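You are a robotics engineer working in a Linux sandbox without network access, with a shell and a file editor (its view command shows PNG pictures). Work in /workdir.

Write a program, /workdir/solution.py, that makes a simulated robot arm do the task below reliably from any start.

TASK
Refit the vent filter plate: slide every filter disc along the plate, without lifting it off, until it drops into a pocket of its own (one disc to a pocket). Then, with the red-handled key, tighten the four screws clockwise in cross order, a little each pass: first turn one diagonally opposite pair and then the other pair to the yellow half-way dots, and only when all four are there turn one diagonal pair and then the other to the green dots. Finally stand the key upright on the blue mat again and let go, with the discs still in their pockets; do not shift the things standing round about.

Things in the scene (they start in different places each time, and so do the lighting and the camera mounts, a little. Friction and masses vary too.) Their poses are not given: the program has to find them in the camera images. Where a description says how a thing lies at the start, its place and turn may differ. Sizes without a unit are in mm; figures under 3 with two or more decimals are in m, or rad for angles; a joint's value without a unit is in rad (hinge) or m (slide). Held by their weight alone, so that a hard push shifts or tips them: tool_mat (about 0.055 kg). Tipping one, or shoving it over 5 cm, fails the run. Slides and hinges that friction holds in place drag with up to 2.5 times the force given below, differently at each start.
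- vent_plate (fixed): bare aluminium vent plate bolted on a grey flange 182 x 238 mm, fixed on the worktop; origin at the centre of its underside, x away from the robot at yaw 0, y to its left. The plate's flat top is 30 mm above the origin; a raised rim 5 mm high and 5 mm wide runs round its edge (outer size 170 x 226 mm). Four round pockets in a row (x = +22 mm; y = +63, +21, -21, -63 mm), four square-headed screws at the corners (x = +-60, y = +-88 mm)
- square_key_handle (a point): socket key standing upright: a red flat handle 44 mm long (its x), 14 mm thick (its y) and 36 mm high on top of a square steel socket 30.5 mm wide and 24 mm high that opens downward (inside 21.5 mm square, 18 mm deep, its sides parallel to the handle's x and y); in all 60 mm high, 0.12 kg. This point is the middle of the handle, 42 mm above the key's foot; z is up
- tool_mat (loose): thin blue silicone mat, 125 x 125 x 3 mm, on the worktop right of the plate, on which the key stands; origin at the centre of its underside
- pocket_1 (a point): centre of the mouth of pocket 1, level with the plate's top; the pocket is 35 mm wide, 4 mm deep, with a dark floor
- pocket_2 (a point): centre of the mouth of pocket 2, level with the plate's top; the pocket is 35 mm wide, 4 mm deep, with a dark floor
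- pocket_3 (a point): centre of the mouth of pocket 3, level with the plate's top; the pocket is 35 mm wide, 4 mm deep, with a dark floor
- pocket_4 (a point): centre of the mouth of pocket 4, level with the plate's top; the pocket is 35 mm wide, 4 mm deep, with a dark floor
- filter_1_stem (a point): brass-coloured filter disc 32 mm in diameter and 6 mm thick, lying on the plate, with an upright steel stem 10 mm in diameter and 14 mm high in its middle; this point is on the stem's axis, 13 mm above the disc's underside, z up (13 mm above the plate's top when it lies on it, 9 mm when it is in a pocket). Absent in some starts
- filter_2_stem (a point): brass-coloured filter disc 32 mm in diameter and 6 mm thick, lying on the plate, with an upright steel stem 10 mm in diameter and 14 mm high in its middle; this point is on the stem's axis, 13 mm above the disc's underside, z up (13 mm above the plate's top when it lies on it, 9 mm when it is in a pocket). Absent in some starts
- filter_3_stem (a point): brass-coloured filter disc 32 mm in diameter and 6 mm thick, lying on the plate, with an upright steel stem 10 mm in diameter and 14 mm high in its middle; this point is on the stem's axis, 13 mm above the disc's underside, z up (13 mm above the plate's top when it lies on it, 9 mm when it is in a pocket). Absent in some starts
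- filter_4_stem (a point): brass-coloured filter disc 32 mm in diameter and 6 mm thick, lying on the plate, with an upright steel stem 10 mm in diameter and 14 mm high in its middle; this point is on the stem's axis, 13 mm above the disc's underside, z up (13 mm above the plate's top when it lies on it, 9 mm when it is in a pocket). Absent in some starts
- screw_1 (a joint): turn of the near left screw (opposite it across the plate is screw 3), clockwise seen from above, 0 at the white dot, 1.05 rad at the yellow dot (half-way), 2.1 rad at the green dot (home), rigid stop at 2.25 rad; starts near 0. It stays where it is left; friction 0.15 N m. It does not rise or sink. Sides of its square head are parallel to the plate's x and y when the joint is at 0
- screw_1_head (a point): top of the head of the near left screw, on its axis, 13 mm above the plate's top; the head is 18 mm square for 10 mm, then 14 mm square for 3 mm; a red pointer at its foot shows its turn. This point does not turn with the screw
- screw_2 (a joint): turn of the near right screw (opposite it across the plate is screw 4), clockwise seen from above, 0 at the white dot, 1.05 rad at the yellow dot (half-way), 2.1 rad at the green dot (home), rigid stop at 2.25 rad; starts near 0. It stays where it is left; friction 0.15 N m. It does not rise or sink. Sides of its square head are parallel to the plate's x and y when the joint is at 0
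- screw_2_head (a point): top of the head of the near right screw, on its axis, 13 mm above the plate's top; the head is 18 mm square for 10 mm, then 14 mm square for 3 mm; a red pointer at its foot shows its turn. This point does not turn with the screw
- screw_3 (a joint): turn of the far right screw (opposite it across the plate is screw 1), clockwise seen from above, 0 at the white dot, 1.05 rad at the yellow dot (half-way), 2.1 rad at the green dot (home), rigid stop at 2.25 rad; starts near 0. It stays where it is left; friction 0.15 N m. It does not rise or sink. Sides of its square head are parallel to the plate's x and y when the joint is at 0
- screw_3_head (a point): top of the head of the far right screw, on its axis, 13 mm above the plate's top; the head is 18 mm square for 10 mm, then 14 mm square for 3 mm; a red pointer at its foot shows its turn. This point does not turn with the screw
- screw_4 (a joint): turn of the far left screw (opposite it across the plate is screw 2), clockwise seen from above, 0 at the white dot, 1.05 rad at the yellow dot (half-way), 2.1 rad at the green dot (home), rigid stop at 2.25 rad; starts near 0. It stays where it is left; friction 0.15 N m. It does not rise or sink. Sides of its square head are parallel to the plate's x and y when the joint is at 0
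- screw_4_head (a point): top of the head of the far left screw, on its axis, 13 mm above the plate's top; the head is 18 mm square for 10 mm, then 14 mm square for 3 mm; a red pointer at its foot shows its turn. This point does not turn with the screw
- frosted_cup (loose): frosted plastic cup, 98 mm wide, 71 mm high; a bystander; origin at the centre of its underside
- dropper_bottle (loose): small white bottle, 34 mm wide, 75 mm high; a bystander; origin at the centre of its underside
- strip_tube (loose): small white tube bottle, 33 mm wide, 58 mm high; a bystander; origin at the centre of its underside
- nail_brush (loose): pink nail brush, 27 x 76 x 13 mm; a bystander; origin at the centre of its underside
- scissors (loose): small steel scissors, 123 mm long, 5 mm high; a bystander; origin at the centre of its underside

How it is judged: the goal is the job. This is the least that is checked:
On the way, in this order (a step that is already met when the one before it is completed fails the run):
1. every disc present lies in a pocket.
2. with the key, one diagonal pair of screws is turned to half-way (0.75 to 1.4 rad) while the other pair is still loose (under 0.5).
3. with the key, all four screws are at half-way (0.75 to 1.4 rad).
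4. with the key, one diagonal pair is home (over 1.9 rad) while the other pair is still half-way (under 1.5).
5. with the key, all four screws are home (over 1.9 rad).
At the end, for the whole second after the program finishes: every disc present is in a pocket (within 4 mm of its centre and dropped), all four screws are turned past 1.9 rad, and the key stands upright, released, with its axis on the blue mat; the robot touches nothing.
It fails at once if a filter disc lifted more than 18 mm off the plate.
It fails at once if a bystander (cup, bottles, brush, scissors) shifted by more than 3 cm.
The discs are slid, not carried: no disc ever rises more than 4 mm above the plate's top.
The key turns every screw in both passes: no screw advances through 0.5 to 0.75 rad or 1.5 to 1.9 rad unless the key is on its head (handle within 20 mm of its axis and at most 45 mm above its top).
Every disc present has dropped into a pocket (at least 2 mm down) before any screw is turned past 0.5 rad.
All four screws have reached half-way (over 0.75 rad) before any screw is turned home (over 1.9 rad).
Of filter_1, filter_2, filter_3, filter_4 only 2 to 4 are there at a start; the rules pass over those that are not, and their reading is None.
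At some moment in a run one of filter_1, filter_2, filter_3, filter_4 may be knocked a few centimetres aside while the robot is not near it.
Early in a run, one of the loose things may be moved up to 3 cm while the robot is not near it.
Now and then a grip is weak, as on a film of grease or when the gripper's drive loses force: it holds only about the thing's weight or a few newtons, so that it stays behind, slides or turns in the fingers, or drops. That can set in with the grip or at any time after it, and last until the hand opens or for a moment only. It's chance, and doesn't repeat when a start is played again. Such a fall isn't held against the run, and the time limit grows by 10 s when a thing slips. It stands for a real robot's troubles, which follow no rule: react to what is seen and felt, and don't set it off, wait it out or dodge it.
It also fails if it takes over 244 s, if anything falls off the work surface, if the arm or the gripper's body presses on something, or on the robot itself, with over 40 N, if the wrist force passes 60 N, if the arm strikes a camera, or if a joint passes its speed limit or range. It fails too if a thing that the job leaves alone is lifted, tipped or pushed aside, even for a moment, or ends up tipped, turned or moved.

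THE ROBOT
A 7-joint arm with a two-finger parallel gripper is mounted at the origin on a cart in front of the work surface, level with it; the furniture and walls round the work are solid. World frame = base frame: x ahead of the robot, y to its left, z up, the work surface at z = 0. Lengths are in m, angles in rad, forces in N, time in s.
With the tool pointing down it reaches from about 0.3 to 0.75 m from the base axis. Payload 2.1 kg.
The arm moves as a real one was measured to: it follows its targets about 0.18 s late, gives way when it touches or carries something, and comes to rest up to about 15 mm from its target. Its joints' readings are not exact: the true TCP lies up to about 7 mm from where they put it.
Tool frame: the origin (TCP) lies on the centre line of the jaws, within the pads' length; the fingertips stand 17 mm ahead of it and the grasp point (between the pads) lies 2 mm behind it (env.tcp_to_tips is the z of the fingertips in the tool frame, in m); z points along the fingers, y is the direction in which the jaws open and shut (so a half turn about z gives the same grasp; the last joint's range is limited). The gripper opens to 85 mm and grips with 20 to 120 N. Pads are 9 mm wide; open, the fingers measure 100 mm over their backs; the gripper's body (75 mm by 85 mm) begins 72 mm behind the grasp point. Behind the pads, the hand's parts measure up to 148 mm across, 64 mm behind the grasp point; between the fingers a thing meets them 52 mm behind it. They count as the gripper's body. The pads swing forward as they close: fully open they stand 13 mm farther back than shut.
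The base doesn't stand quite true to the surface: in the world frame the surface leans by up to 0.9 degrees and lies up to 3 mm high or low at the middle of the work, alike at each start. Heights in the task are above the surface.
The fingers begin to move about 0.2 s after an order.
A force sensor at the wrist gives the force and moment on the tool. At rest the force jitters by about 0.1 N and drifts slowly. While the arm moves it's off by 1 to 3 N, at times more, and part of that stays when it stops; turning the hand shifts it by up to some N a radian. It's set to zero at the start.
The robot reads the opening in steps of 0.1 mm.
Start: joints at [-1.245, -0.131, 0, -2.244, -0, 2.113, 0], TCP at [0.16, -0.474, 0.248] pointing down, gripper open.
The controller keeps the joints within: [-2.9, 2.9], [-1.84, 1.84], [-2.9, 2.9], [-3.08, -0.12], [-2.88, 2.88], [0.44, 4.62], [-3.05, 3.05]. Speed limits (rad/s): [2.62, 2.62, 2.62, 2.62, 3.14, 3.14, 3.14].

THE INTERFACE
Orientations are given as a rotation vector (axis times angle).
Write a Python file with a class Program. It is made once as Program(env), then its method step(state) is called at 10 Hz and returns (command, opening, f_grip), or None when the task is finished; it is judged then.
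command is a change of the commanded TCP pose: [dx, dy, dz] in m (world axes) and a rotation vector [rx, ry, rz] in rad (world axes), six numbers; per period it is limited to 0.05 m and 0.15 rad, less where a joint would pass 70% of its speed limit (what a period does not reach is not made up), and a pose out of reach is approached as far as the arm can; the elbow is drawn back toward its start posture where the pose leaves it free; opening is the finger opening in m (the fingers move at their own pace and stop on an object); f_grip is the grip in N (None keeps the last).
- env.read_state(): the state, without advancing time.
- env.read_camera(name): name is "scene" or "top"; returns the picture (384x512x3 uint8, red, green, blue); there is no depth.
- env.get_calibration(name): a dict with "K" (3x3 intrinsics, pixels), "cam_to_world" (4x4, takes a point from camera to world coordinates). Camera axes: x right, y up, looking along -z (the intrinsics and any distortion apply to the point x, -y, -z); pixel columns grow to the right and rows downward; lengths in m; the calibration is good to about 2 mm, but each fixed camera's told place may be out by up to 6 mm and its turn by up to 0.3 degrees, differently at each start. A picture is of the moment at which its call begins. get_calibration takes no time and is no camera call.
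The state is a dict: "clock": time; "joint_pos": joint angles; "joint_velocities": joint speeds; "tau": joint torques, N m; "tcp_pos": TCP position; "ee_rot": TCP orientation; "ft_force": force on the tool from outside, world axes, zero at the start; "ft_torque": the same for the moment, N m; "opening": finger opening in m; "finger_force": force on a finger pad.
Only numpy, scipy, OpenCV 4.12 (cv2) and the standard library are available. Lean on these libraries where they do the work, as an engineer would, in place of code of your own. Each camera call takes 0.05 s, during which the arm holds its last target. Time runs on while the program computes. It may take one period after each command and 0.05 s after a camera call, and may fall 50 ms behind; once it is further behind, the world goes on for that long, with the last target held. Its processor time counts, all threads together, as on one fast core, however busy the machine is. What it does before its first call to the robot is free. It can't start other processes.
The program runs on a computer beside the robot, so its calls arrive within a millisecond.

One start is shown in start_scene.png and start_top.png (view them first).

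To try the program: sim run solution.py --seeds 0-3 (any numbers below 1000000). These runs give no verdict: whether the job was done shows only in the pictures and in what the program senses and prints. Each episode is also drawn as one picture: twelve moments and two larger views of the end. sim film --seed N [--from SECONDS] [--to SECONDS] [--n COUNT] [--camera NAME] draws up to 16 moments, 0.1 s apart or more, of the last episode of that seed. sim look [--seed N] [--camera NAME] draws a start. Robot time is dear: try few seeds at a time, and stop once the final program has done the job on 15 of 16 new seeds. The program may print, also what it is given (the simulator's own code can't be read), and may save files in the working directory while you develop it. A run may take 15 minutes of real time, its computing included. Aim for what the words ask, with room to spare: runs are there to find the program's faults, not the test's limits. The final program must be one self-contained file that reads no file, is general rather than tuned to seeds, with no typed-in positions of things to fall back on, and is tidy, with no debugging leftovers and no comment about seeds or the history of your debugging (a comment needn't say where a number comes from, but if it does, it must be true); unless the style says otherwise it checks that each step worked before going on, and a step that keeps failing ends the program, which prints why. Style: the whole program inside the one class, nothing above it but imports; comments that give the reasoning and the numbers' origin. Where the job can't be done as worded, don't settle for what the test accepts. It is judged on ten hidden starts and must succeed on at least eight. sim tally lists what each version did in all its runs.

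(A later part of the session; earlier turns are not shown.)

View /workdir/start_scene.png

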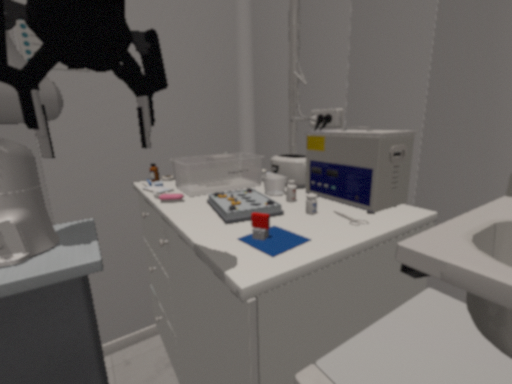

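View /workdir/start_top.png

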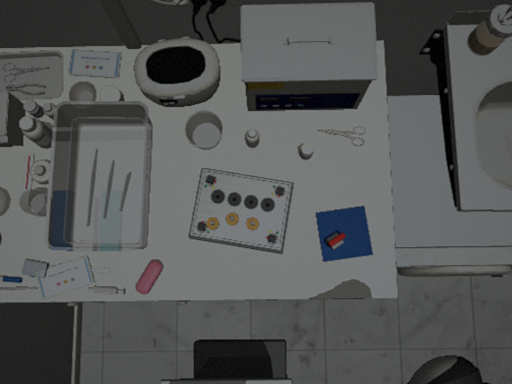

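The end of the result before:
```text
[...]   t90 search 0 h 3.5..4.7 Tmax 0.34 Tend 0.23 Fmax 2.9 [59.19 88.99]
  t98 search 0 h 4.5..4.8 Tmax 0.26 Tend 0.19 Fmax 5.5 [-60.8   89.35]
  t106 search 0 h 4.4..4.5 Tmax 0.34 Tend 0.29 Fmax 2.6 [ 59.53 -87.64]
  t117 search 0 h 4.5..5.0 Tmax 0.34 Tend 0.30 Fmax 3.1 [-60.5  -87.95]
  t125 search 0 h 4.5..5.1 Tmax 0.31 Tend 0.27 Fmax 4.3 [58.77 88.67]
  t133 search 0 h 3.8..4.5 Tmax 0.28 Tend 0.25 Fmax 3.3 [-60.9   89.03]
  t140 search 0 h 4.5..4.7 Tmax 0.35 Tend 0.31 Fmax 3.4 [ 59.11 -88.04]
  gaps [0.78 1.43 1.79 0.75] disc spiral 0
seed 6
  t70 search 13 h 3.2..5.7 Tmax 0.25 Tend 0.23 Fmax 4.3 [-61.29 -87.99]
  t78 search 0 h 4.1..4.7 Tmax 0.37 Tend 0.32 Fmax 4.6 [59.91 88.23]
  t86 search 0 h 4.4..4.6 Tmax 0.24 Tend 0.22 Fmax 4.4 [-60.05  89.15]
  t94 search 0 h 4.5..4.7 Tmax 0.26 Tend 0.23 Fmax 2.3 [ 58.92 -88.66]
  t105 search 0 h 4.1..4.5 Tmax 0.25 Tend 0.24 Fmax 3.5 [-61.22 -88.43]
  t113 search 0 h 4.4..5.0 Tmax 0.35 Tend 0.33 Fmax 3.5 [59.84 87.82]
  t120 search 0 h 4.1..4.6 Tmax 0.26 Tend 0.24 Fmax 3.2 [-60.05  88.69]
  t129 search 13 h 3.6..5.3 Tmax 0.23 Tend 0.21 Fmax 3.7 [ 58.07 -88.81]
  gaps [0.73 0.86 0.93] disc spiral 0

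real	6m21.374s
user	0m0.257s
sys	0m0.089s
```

View /workdir/pics/film_13_4.png

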